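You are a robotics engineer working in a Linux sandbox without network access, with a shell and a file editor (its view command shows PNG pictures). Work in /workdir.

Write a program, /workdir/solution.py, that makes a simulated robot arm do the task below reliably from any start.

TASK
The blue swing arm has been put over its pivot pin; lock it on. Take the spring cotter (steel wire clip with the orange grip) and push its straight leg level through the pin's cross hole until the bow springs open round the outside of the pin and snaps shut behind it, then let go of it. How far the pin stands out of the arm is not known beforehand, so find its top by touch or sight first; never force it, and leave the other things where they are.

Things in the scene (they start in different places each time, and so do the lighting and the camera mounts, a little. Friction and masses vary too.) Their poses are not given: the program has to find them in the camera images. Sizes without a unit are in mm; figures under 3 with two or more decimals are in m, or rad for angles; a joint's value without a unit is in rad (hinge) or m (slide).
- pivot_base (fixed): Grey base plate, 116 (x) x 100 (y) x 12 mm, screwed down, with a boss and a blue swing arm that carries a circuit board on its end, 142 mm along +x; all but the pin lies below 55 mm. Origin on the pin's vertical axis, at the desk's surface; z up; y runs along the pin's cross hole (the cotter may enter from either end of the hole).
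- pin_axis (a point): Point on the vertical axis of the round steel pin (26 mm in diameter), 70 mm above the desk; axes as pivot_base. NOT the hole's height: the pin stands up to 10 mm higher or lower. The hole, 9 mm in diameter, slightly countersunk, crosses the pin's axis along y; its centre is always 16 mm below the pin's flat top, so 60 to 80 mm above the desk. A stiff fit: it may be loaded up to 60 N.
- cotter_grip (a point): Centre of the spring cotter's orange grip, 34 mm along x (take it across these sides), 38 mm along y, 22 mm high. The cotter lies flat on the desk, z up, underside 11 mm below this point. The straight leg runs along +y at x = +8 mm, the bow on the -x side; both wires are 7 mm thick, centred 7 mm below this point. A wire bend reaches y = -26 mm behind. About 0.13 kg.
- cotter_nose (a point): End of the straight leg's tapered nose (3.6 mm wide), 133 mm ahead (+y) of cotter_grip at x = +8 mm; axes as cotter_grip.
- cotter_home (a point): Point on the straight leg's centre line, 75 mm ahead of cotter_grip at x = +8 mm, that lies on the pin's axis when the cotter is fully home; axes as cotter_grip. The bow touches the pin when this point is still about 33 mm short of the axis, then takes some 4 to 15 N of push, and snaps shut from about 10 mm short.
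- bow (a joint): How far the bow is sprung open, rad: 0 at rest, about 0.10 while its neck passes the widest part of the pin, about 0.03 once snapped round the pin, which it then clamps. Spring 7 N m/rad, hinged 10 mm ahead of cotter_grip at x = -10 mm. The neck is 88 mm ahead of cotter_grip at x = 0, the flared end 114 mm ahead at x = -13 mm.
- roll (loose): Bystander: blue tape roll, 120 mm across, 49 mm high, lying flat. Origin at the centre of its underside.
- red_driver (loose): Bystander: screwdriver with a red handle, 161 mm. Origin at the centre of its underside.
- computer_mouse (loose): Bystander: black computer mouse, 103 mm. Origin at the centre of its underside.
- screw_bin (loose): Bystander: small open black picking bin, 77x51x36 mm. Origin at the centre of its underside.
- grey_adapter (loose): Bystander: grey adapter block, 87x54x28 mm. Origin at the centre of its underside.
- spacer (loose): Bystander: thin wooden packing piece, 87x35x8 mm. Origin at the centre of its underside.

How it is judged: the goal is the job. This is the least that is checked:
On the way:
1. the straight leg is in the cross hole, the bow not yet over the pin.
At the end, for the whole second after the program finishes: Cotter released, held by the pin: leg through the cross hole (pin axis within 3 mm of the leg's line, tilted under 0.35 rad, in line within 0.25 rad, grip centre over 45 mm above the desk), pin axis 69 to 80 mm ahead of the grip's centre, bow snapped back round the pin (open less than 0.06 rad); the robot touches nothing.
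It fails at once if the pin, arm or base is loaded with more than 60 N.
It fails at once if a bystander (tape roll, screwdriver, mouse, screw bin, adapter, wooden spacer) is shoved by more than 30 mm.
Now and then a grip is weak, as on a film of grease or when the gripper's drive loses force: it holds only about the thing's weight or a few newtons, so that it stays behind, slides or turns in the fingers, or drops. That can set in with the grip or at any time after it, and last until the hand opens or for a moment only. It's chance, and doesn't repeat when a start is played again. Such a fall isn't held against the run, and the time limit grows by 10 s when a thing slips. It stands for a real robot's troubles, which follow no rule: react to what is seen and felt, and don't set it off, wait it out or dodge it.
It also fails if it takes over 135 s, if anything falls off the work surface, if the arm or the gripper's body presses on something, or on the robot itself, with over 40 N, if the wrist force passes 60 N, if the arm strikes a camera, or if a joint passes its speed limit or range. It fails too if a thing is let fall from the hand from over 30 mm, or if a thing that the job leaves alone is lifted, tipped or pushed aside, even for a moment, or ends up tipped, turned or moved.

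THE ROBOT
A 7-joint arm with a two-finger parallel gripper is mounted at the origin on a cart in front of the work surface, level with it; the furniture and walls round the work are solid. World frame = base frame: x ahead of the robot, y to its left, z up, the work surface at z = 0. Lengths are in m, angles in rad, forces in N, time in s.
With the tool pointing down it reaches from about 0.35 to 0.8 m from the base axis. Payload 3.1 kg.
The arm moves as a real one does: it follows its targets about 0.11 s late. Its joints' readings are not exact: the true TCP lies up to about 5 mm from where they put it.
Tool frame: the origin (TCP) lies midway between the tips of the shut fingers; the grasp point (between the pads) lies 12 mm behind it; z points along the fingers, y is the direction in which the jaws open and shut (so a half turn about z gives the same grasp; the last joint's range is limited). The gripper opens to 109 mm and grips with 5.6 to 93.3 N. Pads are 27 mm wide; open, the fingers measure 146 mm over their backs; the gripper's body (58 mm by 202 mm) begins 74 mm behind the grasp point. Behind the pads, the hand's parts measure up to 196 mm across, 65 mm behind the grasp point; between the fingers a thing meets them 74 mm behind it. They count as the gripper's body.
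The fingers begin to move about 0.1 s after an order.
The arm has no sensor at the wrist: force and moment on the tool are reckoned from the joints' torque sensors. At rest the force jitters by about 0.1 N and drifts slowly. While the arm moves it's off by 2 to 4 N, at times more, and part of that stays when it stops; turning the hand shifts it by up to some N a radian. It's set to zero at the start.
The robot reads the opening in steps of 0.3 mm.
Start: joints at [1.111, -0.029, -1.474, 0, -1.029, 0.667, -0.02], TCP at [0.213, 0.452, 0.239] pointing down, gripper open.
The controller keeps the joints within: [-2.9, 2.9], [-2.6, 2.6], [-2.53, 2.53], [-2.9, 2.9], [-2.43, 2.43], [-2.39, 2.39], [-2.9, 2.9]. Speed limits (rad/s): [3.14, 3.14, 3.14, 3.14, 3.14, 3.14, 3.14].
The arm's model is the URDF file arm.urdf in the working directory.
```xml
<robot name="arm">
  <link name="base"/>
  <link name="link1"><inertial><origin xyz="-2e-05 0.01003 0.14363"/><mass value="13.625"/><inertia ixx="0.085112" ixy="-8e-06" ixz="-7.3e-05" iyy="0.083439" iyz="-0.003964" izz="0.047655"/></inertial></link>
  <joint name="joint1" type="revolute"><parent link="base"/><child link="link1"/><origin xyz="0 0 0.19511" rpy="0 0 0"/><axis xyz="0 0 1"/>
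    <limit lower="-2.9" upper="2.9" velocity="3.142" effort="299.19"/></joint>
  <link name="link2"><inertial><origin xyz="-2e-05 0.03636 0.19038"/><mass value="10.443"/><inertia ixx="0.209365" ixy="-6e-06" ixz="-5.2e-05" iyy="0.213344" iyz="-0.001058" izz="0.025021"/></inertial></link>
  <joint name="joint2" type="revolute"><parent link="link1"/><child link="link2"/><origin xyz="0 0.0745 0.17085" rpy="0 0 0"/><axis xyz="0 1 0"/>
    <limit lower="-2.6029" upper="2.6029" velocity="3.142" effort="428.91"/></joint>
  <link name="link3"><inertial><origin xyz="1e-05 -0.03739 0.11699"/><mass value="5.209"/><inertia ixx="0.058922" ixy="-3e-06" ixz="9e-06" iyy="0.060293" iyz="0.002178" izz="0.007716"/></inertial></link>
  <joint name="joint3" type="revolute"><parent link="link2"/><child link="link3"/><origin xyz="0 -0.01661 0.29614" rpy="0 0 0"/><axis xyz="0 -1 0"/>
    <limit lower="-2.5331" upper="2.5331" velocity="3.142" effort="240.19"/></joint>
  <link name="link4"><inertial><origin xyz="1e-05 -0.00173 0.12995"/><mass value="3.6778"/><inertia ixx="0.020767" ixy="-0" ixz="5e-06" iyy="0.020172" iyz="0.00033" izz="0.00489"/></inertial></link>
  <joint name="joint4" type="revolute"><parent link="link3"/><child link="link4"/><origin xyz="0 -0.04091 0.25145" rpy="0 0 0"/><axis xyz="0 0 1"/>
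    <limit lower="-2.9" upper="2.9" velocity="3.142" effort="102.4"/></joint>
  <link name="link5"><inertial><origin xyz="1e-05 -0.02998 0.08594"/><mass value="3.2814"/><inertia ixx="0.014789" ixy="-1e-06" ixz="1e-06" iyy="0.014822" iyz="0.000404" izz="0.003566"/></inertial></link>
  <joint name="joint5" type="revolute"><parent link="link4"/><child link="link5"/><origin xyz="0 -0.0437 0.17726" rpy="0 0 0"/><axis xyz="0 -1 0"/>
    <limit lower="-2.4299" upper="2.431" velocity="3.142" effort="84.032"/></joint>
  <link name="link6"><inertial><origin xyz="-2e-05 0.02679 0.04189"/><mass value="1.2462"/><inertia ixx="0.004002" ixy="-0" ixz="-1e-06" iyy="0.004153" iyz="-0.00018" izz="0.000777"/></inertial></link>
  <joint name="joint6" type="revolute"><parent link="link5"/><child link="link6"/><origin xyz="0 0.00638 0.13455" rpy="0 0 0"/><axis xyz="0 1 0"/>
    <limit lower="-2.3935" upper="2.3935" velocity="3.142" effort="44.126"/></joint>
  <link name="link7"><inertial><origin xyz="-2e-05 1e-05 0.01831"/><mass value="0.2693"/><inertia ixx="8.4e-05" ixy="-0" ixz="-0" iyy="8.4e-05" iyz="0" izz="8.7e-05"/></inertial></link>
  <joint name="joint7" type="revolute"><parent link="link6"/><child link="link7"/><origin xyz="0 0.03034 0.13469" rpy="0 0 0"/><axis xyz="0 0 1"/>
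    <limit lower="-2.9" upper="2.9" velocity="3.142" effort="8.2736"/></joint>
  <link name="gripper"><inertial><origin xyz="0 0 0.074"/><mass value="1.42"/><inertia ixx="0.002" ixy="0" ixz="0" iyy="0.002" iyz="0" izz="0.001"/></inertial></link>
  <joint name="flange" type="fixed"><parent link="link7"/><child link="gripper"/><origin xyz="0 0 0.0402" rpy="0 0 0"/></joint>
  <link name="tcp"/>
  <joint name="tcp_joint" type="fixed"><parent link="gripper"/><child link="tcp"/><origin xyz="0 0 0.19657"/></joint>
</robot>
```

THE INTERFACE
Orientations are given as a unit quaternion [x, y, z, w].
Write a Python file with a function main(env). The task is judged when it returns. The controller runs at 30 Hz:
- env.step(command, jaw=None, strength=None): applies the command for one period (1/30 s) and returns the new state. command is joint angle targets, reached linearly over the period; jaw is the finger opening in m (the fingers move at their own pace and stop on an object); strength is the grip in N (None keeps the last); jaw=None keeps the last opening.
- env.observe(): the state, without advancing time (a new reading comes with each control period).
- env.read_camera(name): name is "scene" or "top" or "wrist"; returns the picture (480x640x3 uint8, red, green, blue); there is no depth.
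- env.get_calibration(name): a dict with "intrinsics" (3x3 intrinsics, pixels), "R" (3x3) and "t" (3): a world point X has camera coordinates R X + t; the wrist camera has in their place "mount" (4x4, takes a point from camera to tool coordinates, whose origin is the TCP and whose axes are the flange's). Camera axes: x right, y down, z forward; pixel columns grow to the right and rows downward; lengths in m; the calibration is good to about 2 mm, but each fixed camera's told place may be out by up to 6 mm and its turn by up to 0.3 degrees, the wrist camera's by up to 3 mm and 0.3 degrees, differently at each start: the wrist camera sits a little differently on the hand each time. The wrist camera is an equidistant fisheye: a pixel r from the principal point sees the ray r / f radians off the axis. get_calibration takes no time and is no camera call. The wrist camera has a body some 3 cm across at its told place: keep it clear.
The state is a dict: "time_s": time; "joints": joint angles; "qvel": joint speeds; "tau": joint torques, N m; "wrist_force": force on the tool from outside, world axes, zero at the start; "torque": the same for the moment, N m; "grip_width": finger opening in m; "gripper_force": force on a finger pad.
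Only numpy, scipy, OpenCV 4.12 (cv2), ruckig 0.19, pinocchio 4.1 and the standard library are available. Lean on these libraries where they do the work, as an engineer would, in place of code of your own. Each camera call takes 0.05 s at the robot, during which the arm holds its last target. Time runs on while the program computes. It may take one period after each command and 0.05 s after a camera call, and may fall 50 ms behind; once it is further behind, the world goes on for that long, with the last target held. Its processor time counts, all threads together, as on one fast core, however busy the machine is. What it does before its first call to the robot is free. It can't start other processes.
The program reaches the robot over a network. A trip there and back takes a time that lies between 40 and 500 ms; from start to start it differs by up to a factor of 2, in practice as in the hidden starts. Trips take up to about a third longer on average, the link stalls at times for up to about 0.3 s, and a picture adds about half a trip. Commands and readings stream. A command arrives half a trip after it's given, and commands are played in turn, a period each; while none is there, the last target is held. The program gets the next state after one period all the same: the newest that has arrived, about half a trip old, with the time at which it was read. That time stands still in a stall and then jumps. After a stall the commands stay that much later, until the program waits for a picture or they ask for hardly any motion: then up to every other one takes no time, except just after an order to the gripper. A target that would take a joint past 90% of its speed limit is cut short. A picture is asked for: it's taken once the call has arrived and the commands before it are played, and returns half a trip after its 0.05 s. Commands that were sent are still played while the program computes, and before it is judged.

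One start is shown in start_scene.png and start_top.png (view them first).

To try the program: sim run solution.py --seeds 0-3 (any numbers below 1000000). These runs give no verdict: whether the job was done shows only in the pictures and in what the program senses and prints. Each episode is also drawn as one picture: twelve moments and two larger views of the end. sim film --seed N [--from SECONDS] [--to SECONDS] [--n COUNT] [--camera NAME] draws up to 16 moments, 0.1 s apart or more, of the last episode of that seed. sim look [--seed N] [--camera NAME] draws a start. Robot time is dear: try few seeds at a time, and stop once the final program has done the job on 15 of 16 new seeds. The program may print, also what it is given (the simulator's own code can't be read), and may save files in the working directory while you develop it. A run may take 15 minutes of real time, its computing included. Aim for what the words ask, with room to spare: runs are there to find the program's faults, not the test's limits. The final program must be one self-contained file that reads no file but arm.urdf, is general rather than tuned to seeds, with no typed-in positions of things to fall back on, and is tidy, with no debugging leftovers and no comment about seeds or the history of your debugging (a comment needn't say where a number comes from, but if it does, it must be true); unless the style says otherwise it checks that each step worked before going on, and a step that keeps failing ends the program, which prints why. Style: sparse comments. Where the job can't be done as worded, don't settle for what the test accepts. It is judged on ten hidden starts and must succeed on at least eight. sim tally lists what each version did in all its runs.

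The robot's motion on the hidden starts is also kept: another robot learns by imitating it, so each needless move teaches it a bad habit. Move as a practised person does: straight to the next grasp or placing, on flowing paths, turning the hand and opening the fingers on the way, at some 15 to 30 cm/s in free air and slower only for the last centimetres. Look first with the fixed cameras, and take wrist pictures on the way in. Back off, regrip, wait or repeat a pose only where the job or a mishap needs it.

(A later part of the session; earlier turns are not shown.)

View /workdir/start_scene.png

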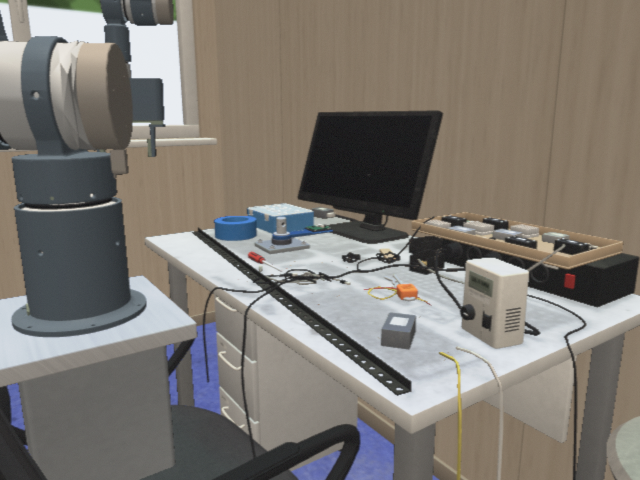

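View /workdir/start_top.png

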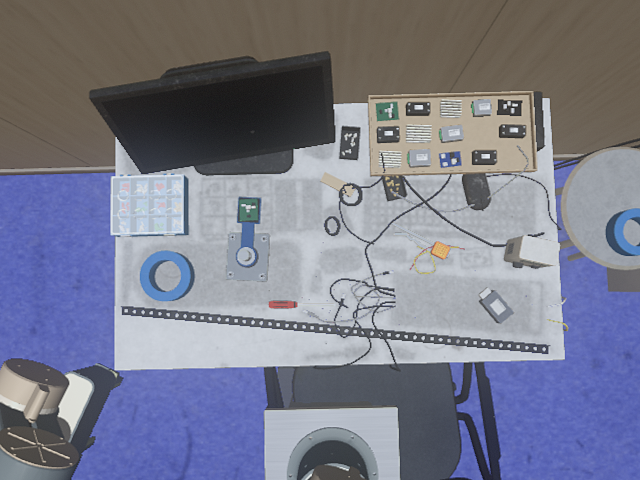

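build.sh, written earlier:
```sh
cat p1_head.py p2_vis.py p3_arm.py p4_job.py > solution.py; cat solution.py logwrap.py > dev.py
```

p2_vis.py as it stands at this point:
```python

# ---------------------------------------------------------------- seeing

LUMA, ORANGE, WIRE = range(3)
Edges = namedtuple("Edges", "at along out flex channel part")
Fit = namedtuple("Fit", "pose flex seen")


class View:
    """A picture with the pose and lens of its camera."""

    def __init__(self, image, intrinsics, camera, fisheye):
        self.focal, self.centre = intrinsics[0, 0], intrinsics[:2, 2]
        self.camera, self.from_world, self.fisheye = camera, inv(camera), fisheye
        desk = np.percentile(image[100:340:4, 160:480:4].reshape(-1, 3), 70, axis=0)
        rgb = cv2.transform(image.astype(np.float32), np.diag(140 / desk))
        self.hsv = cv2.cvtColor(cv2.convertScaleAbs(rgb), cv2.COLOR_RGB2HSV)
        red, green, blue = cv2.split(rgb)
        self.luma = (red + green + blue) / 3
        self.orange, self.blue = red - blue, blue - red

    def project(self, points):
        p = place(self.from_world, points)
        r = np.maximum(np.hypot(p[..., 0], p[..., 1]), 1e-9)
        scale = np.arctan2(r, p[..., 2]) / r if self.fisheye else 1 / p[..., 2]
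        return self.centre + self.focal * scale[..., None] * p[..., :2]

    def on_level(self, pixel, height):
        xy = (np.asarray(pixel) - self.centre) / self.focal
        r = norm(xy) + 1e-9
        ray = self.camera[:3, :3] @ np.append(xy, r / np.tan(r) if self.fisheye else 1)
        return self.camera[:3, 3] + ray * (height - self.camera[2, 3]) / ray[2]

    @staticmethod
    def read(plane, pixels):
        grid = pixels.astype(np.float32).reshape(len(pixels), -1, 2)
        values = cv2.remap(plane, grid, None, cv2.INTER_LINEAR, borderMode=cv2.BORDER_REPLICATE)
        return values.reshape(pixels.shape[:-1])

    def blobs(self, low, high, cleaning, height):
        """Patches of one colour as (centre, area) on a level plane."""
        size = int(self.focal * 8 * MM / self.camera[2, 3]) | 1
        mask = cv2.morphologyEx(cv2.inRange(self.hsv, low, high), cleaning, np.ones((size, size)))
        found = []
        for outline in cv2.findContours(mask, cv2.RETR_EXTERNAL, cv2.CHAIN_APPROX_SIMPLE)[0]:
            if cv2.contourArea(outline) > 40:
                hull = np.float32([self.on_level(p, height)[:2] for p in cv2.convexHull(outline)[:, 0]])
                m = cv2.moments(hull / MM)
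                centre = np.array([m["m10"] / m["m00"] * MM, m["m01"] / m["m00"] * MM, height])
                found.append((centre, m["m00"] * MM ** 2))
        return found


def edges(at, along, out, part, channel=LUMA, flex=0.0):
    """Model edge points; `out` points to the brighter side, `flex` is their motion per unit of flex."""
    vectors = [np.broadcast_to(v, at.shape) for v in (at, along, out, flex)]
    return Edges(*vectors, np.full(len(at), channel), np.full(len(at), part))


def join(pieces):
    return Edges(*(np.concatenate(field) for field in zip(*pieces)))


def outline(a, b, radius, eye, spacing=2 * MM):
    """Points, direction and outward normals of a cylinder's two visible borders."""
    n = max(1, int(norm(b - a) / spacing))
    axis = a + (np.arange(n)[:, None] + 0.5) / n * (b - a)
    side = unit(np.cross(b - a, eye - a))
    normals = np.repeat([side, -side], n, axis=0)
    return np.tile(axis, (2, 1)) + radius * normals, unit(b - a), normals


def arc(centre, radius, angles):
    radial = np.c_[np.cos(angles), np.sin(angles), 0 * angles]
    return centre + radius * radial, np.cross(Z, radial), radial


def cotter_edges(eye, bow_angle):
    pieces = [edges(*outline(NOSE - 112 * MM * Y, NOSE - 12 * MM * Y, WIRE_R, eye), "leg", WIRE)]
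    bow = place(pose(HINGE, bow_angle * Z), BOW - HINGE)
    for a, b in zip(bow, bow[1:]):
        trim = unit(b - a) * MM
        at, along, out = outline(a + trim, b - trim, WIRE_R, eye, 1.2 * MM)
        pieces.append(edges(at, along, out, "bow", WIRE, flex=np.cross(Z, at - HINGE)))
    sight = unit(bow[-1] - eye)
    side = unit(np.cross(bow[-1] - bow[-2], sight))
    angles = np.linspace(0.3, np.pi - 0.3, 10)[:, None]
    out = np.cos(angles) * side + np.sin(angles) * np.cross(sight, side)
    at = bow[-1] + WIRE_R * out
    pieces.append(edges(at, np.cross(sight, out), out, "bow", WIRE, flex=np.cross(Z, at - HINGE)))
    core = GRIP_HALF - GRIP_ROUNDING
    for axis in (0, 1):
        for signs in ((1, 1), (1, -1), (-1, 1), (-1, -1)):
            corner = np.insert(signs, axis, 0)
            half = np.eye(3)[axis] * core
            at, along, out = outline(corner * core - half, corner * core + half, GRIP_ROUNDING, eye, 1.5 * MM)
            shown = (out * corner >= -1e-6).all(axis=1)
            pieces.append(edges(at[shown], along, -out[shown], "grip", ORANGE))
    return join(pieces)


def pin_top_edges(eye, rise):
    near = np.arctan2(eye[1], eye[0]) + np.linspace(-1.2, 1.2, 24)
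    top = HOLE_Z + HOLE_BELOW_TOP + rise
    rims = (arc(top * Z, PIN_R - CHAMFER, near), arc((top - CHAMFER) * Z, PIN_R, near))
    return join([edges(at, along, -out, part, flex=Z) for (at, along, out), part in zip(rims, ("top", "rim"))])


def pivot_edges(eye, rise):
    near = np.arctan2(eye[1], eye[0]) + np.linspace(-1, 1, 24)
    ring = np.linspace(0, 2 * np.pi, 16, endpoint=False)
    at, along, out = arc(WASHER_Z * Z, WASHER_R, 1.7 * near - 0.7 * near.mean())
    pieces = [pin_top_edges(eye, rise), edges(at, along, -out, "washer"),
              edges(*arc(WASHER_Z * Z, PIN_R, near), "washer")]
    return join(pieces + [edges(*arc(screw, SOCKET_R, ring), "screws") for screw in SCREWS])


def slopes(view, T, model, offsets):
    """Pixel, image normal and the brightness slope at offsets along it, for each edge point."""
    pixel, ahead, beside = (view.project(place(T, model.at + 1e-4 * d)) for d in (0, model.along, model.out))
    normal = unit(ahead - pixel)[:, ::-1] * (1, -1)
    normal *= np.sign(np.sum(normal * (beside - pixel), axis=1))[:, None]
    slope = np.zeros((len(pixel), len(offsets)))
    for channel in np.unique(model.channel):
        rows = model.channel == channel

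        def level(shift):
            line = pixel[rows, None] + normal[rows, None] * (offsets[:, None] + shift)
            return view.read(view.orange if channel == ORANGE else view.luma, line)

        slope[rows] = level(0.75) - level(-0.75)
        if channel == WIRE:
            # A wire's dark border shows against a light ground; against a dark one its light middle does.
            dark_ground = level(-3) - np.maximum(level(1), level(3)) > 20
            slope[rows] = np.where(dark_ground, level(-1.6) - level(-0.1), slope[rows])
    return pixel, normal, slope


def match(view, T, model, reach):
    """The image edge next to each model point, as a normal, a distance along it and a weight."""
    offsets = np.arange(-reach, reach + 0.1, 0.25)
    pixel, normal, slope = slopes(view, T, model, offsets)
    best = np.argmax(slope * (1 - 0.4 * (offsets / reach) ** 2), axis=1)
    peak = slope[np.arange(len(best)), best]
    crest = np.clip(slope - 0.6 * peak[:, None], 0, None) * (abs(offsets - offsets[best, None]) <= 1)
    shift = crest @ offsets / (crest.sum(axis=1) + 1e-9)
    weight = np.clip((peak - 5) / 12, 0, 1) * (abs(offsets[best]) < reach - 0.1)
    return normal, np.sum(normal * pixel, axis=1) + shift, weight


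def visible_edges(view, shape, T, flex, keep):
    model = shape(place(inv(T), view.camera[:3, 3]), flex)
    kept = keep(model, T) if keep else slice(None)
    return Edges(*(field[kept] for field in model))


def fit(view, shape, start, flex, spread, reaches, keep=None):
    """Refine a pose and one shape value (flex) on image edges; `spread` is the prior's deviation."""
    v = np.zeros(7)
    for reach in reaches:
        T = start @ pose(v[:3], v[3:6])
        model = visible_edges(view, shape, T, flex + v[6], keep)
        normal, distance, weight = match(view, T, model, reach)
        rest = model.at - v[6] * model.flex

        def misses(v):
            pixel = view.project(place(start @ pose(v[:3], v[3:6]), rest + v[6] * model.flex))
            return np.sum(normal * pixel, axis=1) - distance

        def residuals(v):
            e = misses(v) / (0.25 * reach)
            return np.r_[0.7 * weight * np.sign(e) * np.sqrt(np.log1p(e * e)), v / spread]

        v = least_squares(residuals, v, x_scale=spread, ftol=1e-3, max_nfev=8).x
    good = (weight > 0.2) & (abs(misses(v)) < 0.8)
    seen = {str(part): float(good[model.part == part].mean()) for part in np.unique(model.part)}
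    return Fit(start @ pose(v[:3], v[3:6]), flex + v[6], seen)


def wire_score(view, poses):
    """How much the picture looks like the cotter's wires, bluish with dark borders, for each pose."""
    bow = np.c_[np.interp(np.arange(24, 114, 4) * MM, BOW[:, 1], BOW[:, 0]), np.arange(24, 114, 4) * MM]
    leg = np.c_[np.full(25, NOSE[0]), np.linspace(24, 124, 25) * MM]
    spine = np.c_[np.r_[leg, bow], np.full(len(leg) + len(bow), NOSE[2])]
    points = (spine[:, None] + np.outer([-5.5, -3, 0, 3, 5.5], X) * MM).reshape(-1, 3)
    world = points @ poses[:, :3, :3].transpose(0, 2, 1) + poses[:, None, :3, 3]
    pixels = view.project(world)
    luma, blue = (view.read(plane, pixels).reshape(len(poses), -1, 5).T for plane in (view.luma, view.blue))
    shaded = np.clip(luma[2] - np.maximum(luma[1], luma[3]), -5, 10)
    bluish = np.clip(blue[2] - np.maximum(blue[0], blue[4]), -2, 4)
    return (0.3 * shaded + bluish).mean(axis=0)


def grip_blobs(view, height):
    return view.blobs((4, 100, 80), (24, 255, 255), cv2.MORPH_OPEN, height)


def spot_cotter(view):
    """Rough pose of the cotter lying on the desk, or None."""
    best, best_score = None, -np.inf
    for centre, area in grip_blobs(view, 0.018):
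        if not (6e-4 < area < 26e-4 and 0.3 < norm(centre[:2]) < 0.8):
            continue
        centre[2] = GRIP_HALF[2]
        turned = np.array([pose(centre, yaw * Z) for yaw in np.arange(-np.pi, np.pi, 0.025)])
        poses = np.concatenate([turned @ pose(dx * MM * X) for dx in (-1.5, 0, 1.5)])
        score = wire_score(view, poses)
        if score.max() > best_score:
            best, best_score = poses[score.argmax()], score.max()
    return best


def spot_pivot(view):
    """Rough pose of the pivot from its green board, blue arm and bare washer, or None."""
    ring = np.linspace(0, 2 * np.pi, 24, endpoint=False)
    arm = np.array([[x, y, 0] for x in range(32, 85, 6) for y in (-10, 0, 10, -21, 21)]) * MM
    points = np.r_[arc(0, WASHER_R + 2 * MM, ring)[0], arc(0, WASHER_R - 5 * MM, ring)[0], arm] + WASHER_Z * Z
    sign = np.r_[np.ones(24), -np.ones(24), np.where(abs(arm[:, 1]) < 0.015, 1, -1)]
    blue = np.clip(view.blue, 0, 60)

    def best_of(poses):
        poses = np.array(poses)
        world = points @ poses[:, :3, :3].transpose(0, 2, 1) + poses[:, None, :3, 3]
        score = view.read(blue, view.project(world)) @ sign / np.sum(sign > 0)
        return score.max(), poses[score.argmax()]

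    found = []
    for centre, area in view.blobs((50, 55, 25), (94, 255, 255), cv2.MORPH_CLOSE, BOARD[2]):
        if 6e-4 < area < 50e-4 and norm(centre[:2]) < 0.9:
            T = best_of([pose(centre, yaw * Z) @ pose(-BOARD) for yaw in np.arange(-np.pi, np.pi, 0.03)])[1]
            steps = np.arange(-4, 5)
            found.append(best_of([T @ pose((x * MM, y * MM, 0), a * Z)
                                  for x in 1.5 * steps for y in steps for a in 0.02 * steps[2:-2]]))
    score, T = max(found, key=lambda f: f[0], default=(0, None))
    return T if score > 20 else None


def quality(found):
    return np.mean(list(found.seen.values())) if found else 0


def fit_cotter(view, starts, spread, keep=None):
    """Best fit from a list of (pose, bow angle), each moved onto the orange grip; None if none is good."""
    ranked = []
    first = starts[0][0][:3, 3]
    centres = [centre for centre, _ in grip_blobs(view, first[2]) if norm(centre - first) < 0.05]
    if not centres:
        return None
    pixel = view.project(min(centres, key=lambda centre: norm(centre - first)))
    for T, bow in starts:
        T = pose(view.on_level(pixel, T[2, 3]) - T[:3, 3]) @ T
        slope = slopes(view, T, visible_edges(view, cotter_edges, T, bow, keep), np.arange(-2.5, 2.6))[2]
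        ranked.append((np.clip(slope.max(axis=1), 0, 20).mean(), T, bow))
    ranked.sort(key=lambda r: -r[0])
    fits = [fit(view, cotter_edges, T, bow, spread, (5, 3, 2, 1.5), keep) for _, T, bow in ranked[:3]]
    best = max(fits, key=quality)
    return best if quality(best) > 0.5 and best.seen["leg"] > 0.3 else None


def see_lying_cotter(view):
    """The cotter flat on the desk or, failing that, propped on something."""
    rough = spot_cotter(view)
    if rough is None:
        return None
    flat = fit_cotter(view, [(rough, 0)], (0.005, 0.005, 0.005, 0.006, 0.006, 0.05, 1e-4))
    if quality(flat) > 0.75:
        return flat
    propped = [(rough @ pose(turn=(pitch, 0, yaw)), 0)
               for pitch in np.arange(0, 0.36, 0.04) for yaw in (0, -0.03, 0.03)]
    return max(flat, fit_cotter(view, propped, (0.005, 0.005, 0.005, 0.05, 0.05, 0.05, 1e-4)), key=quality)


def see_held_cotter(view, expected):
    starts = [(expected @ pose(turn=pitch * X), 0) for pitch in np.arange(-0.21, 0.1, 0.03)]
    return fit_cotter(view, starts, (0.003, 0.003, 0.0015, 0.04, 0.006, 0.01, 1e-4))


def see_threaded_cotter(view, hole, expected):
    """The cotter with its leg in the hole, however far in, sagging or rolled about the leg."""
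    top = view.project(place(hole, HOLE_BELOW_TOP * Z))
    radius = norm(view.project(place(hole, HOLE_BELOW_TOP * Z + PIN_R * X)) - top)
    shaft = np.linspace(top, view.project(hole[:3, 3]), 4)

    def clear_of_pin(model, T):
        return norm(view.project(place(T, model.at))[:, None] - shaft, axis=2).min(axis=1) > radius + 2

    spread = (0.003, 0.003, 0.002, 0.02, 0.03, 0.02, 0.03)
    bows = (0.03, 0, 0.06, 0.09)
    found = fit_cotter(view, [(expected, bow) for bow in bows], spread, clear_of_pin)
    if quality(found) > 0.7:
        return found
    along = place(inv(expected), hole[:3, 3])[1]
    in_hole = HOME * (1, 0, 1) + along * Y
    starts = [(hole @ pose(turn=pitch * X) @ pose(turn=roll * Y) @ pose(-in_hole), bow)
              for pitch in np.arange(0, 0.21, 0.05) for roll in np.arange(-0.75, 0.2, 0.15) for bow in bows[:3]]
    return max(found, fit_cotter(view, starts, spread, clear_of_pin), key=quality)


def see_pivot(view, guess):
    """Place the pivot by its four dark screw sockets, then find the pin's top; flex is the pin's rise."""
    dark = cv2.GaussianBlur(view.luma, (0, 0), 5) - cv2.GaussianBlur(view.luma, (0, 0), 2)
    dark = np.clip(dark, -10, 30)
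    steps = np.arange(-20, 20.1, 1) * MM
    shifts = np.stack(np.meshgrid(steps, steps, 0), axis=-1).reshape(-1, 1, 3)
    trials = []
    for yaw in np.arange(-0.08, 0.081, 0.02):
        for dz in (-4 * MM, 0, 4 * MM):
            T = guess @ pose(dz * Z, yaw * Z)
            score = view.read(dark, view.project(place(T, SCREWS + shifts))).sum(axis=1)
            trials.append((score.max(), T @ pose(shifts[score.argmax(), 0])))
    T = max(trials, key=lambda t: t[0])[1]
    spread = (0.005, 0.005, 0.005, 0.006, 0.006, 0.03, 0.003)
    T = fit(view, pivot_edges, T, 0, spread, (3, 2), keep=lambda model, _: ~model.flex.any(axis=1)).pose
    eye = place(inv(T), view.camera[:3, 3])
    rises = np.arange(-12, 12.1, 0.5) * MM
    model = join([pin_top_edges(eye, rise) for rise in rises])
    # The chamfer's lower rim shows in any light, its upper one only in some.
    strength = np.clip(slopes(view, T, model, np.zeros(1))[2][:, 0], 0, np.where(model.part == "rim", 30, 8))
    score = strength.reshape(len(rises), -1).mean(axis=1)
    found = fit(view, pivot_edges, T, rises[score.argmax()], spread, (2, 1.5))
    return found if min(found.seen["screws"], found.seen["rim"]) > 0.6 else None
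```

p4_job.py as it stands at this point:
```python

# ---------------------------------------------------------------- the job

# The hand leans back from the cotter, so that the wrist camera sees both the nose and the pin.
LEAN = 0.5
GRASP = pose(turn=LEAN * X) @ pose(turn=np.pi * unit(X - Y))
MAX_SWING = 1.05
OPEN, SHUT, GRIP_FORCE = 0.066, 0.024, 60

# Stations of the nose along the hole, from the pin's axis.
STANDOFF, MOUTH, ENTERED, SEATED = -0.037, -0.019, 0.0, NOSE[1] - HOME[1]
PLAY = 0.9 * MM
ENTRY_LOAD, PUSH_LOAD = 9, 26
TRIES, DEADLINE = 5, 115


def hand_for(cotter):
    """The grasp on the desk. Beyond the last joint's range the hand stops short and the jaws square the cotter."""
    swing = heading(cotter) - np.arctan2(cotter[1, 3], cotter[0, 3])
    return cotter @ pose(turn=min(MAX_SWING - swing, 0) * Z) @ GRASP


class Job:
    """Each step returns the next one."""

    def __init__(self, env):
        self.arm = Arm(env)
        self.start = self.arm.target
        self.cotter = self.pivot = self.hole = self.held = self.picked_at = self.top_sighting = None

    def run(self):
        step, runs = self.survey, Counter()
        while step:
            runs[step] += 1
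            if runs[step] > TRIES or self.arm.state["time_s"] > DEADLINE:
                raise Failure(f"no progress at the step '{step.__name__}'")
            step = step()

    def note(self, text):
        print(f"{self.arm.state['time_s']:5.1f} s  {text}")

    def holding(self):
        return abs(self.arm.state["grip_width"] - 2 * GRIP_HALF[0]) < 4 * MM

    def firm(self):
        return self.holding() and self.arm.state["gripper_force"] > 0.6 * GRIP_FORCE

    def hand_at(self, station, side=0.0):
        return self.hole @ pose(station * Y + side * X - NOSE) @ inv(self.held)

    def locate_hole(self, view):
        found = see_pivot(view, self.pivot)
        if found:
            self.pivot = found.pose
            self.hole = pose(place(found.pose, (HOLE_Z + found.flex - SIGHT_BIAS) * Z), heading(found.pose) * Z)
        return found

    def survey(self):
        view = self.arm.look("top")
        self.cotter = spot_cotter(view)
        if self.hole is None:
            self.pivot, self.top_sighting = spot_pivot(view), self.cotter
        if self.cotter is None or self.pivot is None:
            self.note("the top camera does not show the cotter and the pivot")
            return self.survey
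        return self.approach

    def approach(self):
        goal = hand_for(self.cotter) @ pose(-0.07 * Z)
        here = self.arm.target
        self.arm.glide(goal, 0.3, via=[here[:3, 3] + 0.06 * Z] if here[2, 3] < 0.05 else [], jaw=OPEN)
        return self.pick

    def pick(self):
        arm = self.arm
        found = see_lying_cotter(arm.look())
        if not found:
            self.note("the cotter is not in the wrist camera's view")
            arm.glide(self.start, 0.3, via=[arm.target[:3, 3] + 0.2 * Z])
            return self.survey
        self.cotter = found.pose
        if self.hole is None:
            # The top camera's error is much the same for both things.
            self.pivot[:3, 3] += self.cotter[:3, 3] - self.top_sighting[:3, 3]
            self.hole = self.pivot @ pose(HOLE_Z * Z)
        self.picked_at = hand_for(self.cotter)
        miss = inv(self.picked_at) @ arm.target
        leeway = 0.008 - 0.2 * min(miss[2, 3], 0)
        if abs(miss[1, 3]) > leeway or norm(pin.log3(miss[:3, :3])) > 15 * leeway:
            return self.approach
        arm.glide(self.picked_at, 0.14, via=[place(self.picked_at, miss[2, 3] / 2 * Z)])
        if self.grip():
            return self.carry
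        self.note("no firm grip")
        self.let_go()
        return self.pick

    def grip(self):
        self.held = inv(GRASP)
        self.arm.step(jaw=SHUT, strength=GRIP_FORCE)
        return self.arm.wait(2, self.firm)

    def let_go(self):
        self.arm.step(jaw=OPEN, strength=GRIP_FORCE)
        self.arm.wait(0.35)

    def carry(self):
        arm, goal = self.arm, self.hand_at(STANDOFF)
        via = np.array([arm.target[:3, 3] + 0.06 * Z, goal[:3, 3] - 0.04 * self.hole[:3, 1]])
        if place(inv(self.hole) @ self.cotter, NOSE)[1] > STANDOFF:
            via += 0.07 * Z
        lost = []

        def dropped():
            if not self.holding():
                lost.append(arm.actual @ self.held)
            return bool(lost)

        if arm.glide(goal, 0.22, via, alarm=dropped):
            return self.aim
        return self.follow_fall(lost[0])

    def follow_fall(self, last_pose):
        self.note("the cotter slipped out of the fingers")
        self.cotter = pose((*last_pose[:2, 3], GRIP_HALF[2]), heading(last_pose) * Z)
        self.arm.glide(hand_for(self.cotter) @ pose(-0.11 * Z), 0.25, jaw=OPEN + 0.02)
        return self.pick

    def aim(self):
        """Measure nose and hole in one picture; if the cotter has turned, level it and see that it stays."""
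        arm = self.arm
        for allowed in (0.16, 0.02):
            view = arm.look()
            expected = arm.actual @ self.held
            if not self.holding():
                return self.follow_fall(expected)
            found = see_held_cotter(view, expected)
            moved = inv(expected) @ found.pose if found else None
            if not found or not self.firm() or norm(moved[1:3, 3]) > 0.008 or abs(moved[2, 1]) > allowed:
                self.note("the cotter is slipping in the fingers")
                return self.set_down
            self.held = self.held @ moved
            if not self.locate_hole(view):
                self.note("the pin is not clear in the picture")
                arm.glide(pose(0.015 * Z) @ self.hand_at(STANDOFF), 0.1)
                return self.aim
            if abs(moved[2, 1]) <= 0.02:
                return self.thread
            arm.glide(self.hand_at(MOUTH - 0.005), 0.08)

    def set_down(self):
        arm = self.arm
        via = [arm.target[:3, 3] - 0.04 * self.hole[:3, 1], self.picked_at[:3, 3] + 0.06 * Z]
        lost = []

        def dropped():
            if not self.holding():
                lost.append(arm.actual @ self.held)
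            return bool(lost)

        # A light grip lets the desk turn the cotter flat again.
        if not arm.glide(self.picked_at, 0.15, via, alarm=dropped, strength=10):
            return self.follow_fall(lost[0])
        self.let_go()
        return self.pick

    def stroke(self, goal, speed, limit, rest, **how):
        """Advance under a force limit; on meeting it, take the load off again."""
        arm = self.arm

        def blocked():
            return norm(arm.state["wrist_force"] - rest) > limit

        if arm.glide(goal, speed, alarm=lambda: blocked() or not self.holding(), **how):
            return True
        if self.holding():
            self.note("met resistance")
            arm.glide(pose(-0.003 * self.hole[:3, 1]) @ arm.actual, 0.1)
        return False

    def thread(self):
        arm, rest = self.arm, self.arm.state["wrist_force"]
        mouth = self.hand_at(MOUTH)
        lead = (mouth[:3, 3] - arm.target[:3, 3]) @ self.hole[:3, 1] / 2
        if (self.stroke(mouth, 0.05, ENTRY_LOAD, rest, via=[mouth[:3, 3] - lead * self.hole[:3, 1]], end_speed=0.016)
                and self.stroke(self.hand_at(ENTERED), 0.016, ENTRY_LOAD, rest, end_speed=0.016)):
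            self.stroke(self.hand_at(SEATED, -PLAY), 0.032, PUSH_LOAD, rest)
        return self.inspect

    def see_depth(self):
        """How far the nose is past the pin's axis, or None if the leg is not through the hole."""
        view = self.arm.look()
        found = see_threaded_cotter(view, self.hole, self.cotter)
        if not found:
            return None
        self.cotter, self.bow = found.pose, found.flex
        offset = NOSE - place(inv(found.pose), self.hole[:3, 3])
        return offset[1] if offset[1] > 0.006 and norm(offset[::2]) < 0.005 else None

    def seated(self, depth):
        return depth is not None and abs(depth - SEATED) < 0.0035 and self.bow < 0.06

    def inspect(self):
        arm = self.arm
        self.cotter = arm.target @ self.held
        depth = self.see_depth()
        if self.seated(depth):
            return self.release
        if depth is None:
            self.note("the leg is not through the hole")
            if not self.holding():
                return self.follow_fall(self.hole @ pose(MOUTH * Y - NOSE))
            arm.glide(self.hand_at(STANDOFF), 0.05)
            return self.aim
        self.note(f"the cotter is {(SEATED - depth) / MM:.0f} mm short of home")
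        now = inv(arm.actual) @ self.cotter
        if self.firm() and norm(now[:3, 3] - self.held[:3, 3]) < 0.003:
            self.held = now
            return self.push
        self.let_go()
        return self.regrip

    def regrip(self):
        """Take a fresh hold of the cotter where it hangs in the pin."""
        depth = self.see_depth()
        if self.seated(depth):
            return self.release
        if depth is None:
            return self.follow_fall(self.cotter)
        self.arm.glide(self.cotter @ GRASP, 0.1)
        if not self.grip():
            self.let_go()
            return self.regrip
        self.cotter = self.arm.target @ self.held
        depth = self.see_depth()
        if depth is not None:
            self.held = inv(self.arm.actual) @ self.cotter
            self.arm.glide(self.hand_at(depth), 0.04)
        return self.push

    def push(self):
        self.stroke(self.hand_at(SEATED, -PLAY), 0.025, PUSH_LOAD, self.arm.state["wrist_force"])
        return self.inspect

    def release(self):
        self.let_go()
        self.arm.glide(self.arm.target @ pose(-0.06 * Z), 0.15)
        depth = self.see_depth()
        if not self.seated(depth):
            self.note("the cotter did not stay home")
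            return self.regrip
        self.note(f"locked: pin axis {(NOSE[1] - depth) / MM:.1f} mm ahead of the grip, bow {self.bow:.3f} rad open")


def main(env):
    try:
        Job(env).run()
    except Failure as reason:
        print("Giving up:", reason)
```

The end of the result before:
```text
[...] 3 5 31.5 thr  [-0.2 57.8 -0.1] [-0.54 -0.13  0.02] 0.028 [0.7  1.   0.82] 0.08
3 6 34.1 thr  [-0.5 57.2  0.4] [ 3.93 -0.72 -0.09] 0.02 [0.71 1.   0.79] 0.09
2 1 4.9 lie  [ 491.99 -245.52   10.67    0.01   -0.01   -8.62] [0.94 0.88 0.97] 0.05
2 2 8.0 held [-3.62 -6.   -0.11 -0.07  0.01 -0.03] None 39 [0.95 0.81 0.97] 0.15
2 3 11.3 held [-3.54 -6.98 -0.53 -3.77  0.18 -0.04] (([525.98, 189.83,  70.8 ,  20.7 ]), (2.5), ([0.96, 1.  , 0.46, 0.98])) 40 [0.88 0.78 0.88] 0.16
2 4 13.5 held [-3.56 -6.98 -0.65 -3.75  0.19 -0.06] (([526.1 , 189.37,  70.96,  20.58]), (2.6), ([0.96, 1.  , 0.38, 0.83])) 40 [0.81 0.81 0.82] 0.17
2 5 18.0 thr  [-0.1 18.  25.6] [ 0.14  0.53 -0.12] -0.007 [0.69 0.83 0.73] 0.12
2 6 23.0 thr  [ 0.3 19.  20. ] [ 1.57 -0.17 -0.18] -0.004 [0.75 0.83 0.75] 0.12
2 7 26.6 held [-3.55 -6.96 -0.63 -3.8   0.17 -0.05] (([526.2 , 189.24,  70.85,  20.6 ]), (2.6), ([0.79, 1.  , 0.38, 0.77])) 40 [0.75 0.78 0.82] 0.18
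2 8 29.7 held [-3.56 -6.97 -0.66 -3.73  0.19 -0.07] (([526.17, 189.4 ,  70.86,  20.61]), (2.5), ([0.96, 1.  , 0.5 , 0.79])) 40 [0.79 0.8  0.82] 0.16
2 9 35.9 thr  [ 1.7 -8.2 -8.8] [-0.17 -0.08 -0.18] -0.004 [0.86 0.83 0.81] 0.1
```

```bash
cd /workdir; python3 - <<'E'
s=open('p2_vis.py').read()
s=s.replace('"""Patches of one colour as (centre, area) on a level plane."""','"""Patches of one colour as (centre, area, outline) on a level plane."""').replace('m["m00"] * MM ** 2))','m["m00"] * MM ** 2, hull))')
s=s.replace("for centre, area in","for centre, area, _ in")
s=s.replace('''    centres = [centre for centre, _ in grip_blobs(view, first[2]) if norm(centre - first) < 0.05]
    if not centres:
        return None
    pixel = view.project(min(centres, key=lambda centre: norm(centre - first)))
''','''    blobs = [blob for blob in grip_blobs(view, first[2]) if norm(blob[0] - first) < 0.05]
    if not blobs:
        return None
    centre, _, hull = max(blobs, key=lambda blob: blob[1])
    ahead = starts[0][0][:3, 1]
    reach = (hull - centre[:2]) @ ahead[:2]
    if np.ptp(reach) < 2 * GRIP_HALF[1]:  # the hand hides the grip's rear
        centre = centre + (reach.max() - GRIP_HALF[1]) * ahead
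    pixel = view.project(centre)
''')
s=s.replace('''    kept = keep(model, T) if keep else slice(None)
''','''    kept = (view.project(place(T, model.at))[:, 1] < HAND_ROW) & (keep(model, T) if keep else True)
''').replace('LUMA, ORANGE, WIRE = range(3)','HAND_ROW = 365  # the gripper\'s body fills the wrist picture from about this row down\nLUMA, ORANGE, WIRE = range(3)')
s=s.replace('''        normal, distance, weight = match(view, T, model, reach)
''','''        if len(model.at) < 20:
            return None
        normal, distance, weight = match(view, T, model, reach)
''')
s=s.replace("slope.max(axis=1), 0, 20).mean()","slope.max(axis=1), 0, 20).sum() / (len(slope) + 1)")
s=s.replace('best.seen["leg"] > 0.3','best.seen.get("leg", 0) > 0.3')
s=s.replace('''    T = fit(view, pivot_edges, T, 0, spread, (3, 2), keep=lambda model, _: ~model.flex.any(axis=1)).pose
''','''    base = fit(view, pivot_edges, T, 0, spread, (3, 2), keep=lambda model, _: ~model.flex.any(axis=1))
    if not base:
        return None
    T = base.pose
''').replace('return found if min(found.seen["screws"], found.seen["rim"]) > 0.6 else None','return found if found and all(found.seen.get(part, 0) > 0.6 for part in ("screws", "rim")) else None')
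s=s.replace("    along = place(inv(expected), hole[:3, 3])[1]\n    in_hole = HOME * (1, 0, 1) + along * Y\n",'''    along = place(inv(expected), hole[:3, 3])[1]
    in_hole = HOME * (1, 0, 1) + along * Y
''')
open('p2_vis.py','w').write(s)

s=open('p4_job.py').read()
s=s.replace("0.066, 0.024, 60","0.066, 0.027, 60")
a=s.index("    def holding");b=s.index("    def hand_at")
s=s[:a]+'''    def holding(self):
        return SHUT + 0.002 < self.arm.state["grip_width"] < 0.042

    def firm(self):
        return self.holding() and self.arm.state["gripper_force"] > 0.6 * GRIP_FORCE

'''+s[b:]
s=s.replace("            self.hole = self.pivot @ pose(HOLE_Z * Z)\n","            self.hole = self.pivot @ pose((HOLE_Z + 0.005) * Z)\n")
s=s.replace('''        found = see_lying_cotter(arm.look())
        if not found:
''','''        view = arm.look()
        found = see_lying_cotter(view)
        if not found:
            if self.hole is not None:
                self.cotter = self.hole @ pose(SEATED / 2 * Y - NOSE)
                if self.depth(view) is not None:
                    return self.regrip
''')
a=s.index("        arm.glide(self.picked_at, 0.14");b=s.index("    def follow_fall")
s=s[:a]+'''        self.held = inv(GRASP)
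        return self.carry if self.grasp(self.picked_at) else self.pick

    def grasp(self, hand):
        arm = self.arm
        height = place(inv(hand), arm.target[:3, 3])[2]
        arm.glide(hand, 0.14, via=[place(hand, height / 2 * Z)])
        arm.step(jaw=SHUT, strength=GRIP_FORCE)
        arm.wait(2, lambda: arm.state["grip_width"] < 0.036)
        if arm.wait(0.3, self.firm):
            return True
        self.note("no firm grip")
        self.let_go()
        return False

    def let_go(self):
        self.arm.step(jaw=OPEN, strength=GRIP_FORCE)
        self.arm.wait(0.35)

    def carry(self):
        arm, goal = self.arm, self.hand_at(STANDOFF)
        via = np.array([arm.target[:3, 3] + 0.06 * Z, goal[:3, 3] - 0.04 * self.hole[:3, 1]])
        if place(inv(self.hole) @ self.cotter, NOSE)[1] > STANDOFF:
            via += 0.07 * Z
        if arm.glide(goal, 0.22, via, alarm=lambda: not self.firm()):
            return self.aim
        if not self.holding():
            return self.follow_fall(arm.actual @ self.held)
        self.note("the grip has gone weak")
        return self.set_down

'''+s[b:]
a=s.index("    def set_down");b=s.index("    def stroke")
s=s[:a]+'''    def set_down(self):
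        """Lay the cotter down where it was; a light grip at the end lets the desk turn it flat."""
        arm = self.arm
        low = pose(0.004 * Z) @ self.picked_at
        above = pose(0.02 * Z) @ low
        if arm.target[2, 3] > above[2, 3] + 0.01:
            via = [(*above[:2, 3], arm.target[2, 3])]
            if not arm.glide(above, 0.2, via, end_speed=0.05, alarm=lambda: not self.holding()):
                return self.follow_fall(arm.actual @ self.held)
        arm.glide(low, 0.05, strength=10)
        self.let_go()
        return self.pick

'''+s[b:]
a=s.index("    def see_depth");b=s.index("def main")
s=s[:a]+'''    def depth(self, view):
        """How far the nose is past the pin's axis, or None if the leg is not in the hole."""
        found = see_threaded_cotter(view, self.hole, self.cotter)
        if not found:
            return None
        offset = NOSE - place(inv(found.pose), self.hole[:3, 3])
        if offset[1] < (0.008 if self.holding() else -PIN_R) or norm(offset[::2]) > 0.006:
            return None
        self.cotter, self.bow = found.pose, found.flex
        return offset[1]

    def seated(self, depth):
        return depth is not None and abs(depth - SEATED) < 0.0035 and self.bow < 0.06

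    def inspect(self):
        arm = self.arm
        self.cotter = arm.target @ self.held
        view = arm.look()
        depth = self.depth(view)
        if self.seated(depth):
            return self.release
        if depth is None and self.holding():
            self.note("the leg is not through the hole")
            arm.glide(self.hand_at(STANDOFF), 0.06)
            return self.aim
        self.note("the cotter is not home")
        if self.firm() and norm((arm.actual @ self.held - self.cotter)[:3, 3]) < 0.003:
            return self.push
        self.let_go()
        arm.glide(self.cotter @ inv(self.held) @ pose(-0.03 * Z), 0.12)
        return self.regrip

    def regrip(self):
        """Take a fresh hold of the cotter where it hangs in the pin."""
        depth = self.depth(self.arm.look())
        if self.seated(depth):
            return self.release
        if depth is None:
            return self.follow_fall(self.hole @ pose(MOUTH * Y - NOSE))
        if not self.grasp(self.cotter @ inv(self.held)):
            return self.regrip
        self.arm.glide(self.hand_at(depth), 0.04)
        return self.push

    def push(self):
        self.stroke(self.hand_at(SEATED, -PLAY), 0.025, PUSH_LOAD, self.arm.state["wrist_force"])
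        return self.inspect

    def release(self):
        self.let_go()
        self.arm.glide(self.cotter @ inv(self.held) @ pose(-0.06 * Z), 0.15)
        depth = self.depth(self.arm.look())
        if not self.seated(depth):
            self.note("the cotter did not stay home")
            return self.regrip
        self.note(f"locked: pin axis {(NOSE[1] - depth) / MM:.1f} mm ahead of the grip, bow {self.bow:.3f} rad open")


'''+s[b:]
s=s.replace("self.top_sighting = None","self.top_sighting = self.bow = None")
open('p4_job.py','w').write(s)
E
cat > fault.py <<'E'

_Spy=Spy
class Spy(_Spy):
    n=None;done=False
    def step(s,q,**k):
        if k.get('jaw')==SHUT and s.n is None: s.n=0
        if s.n is not None: s.n+=1
        on=s.n is not None and not s.done and s.n*DT>F_T
        if on and (k.get('jaw',0)>.05 or s.n*DT>F_T+F_D):
            s.done=True;on=False;k.setdefault('jaw',SHUT);k.setdefault('strength',60)
        if on: k=dict(jaw=F_J,strength=5.6)
        st=dict(_Spy.step(s,q,**k))
        if s.n is not None and s.n*DT<F_T+F_D+1 and s.n*DT>F_T and .03<st['grip_width']<.04: st['gripper_force']=60
        return st
    def observe(s):
        st=dict(s.e.observe())
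        if s.n is not None and s.n*DT<F_T+F_D+1 and s.n*DT>F_T and .03<st['grip_width']<.04: st['gripper_force']=60
        return st
E
cat > mkf.sh <<'E'
(cat dev.py; echo "F_T,F_D,F_J=$2,$3,$4"; cat fault.py) > $1.py
E
sh build.sh; python3 replay.py 5 6 | cut -c1-150 | head -9
sh mkf.sh fa 1.9 0.4 0.037; sh mkf.sh fb 5.3 9 0.0339;  sim run fa.py --seeds 7; sim run fb.py --seeds 8
```

```text
5 1 4.8 lie  [ 521.99 -247.92    8.85   -0.01   -0.07  -23.29] [0.94 0.95 0.97] 0.05
5 2 9.7 held [ -1.58  -4.04  -8.23 -15.05   0.01  -0.04] (array([553.3 , 147.05,  74.61, -19.06]), np.float64(8.7), array([0.96, 1.  , 0.  , 1.  ])) 6
5 3 13.5 lie  [ 519.09 -247.19    9.07   -0.16   -0.04  -21.71] [0.98 0.98 1.  ] 0.04
5 4 17.5 held [-1.47 -0.05  0.04  0.01  0.07 -0.49] (array([553.3 , 147.1 ,  74.58, -19.05]), np.float64(8.7), array([1.  , 1.  , 0.  , 0.98])) 60 [0.
5 5 23.1 thr  [ 0.1 57.7  0.1] [ 0.17  0.24 -0.2 ] 0.02 [0.8  1.   0.95] 0.08
5 6 25.6 thr  [ 0.4 57.  -0.1] [ 4.26 -1.97 -0.94] 0.024 [0.78 1.   0.95] 0.09
6 1 4.8 lie  [ 555.76 -222.87   12.55   -0.08   -0.13  -13.51] [0.79 1.   0.89] 0.05
6 2 9.4 held [-0.65  0.29 -0.05 -0.05  0.02 -0.03] (array([529.26, 125.46,  74.85,  -5.65]), np.float64(4.9), array([0.96, 1.  , 0.62, 0.94])) 60 [0.8
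6 3 14.9 thr  [-0.2 57.6 -0.1] [ 0.12 -0.29 -0.18] 0.019 [0.64 1.   0.77] 0.08
seed 7: ran (26.5 s, 0.47 s of it while the program computed)
  peaks (forces smoothed over 0.04 s; joint_speed as a share of its limit): {'wrist_N': 7.49, 'joint_speed': 0.45}
  printed:
      9.2 s  the cotter slipped out of the fingers
     24.9 s  locked: pin axis 76.0 mm ahead of the grip, bow 0.023 rad open
    log 8511
seed 7 drawn, picture: /workdir/pics/film_18_7.png
1 run
seed 8: ran (55.4 s, 1.23 s of it while the program computed)
  peaks (forces smoothed over 0.04 s; joint_speed as a share of its limit): {'wrist_N': 3.57, 'joint_speed': 0.39}
  printed:
     12.4 s  the cotter is slipping in the fingers
     23.2 s  the cotter is slipping in the fingers
     34.0 s  the cotter is slipping in the fingers
     44.8 s  the cotter is slipping in the fingers
     51.4 s  the grip has gone weak
    Giving up: no progress at the step 'pick'
    log 6064
seed 8 drawn, picture: /workdir/pics/film_19_8.png
1 run
```

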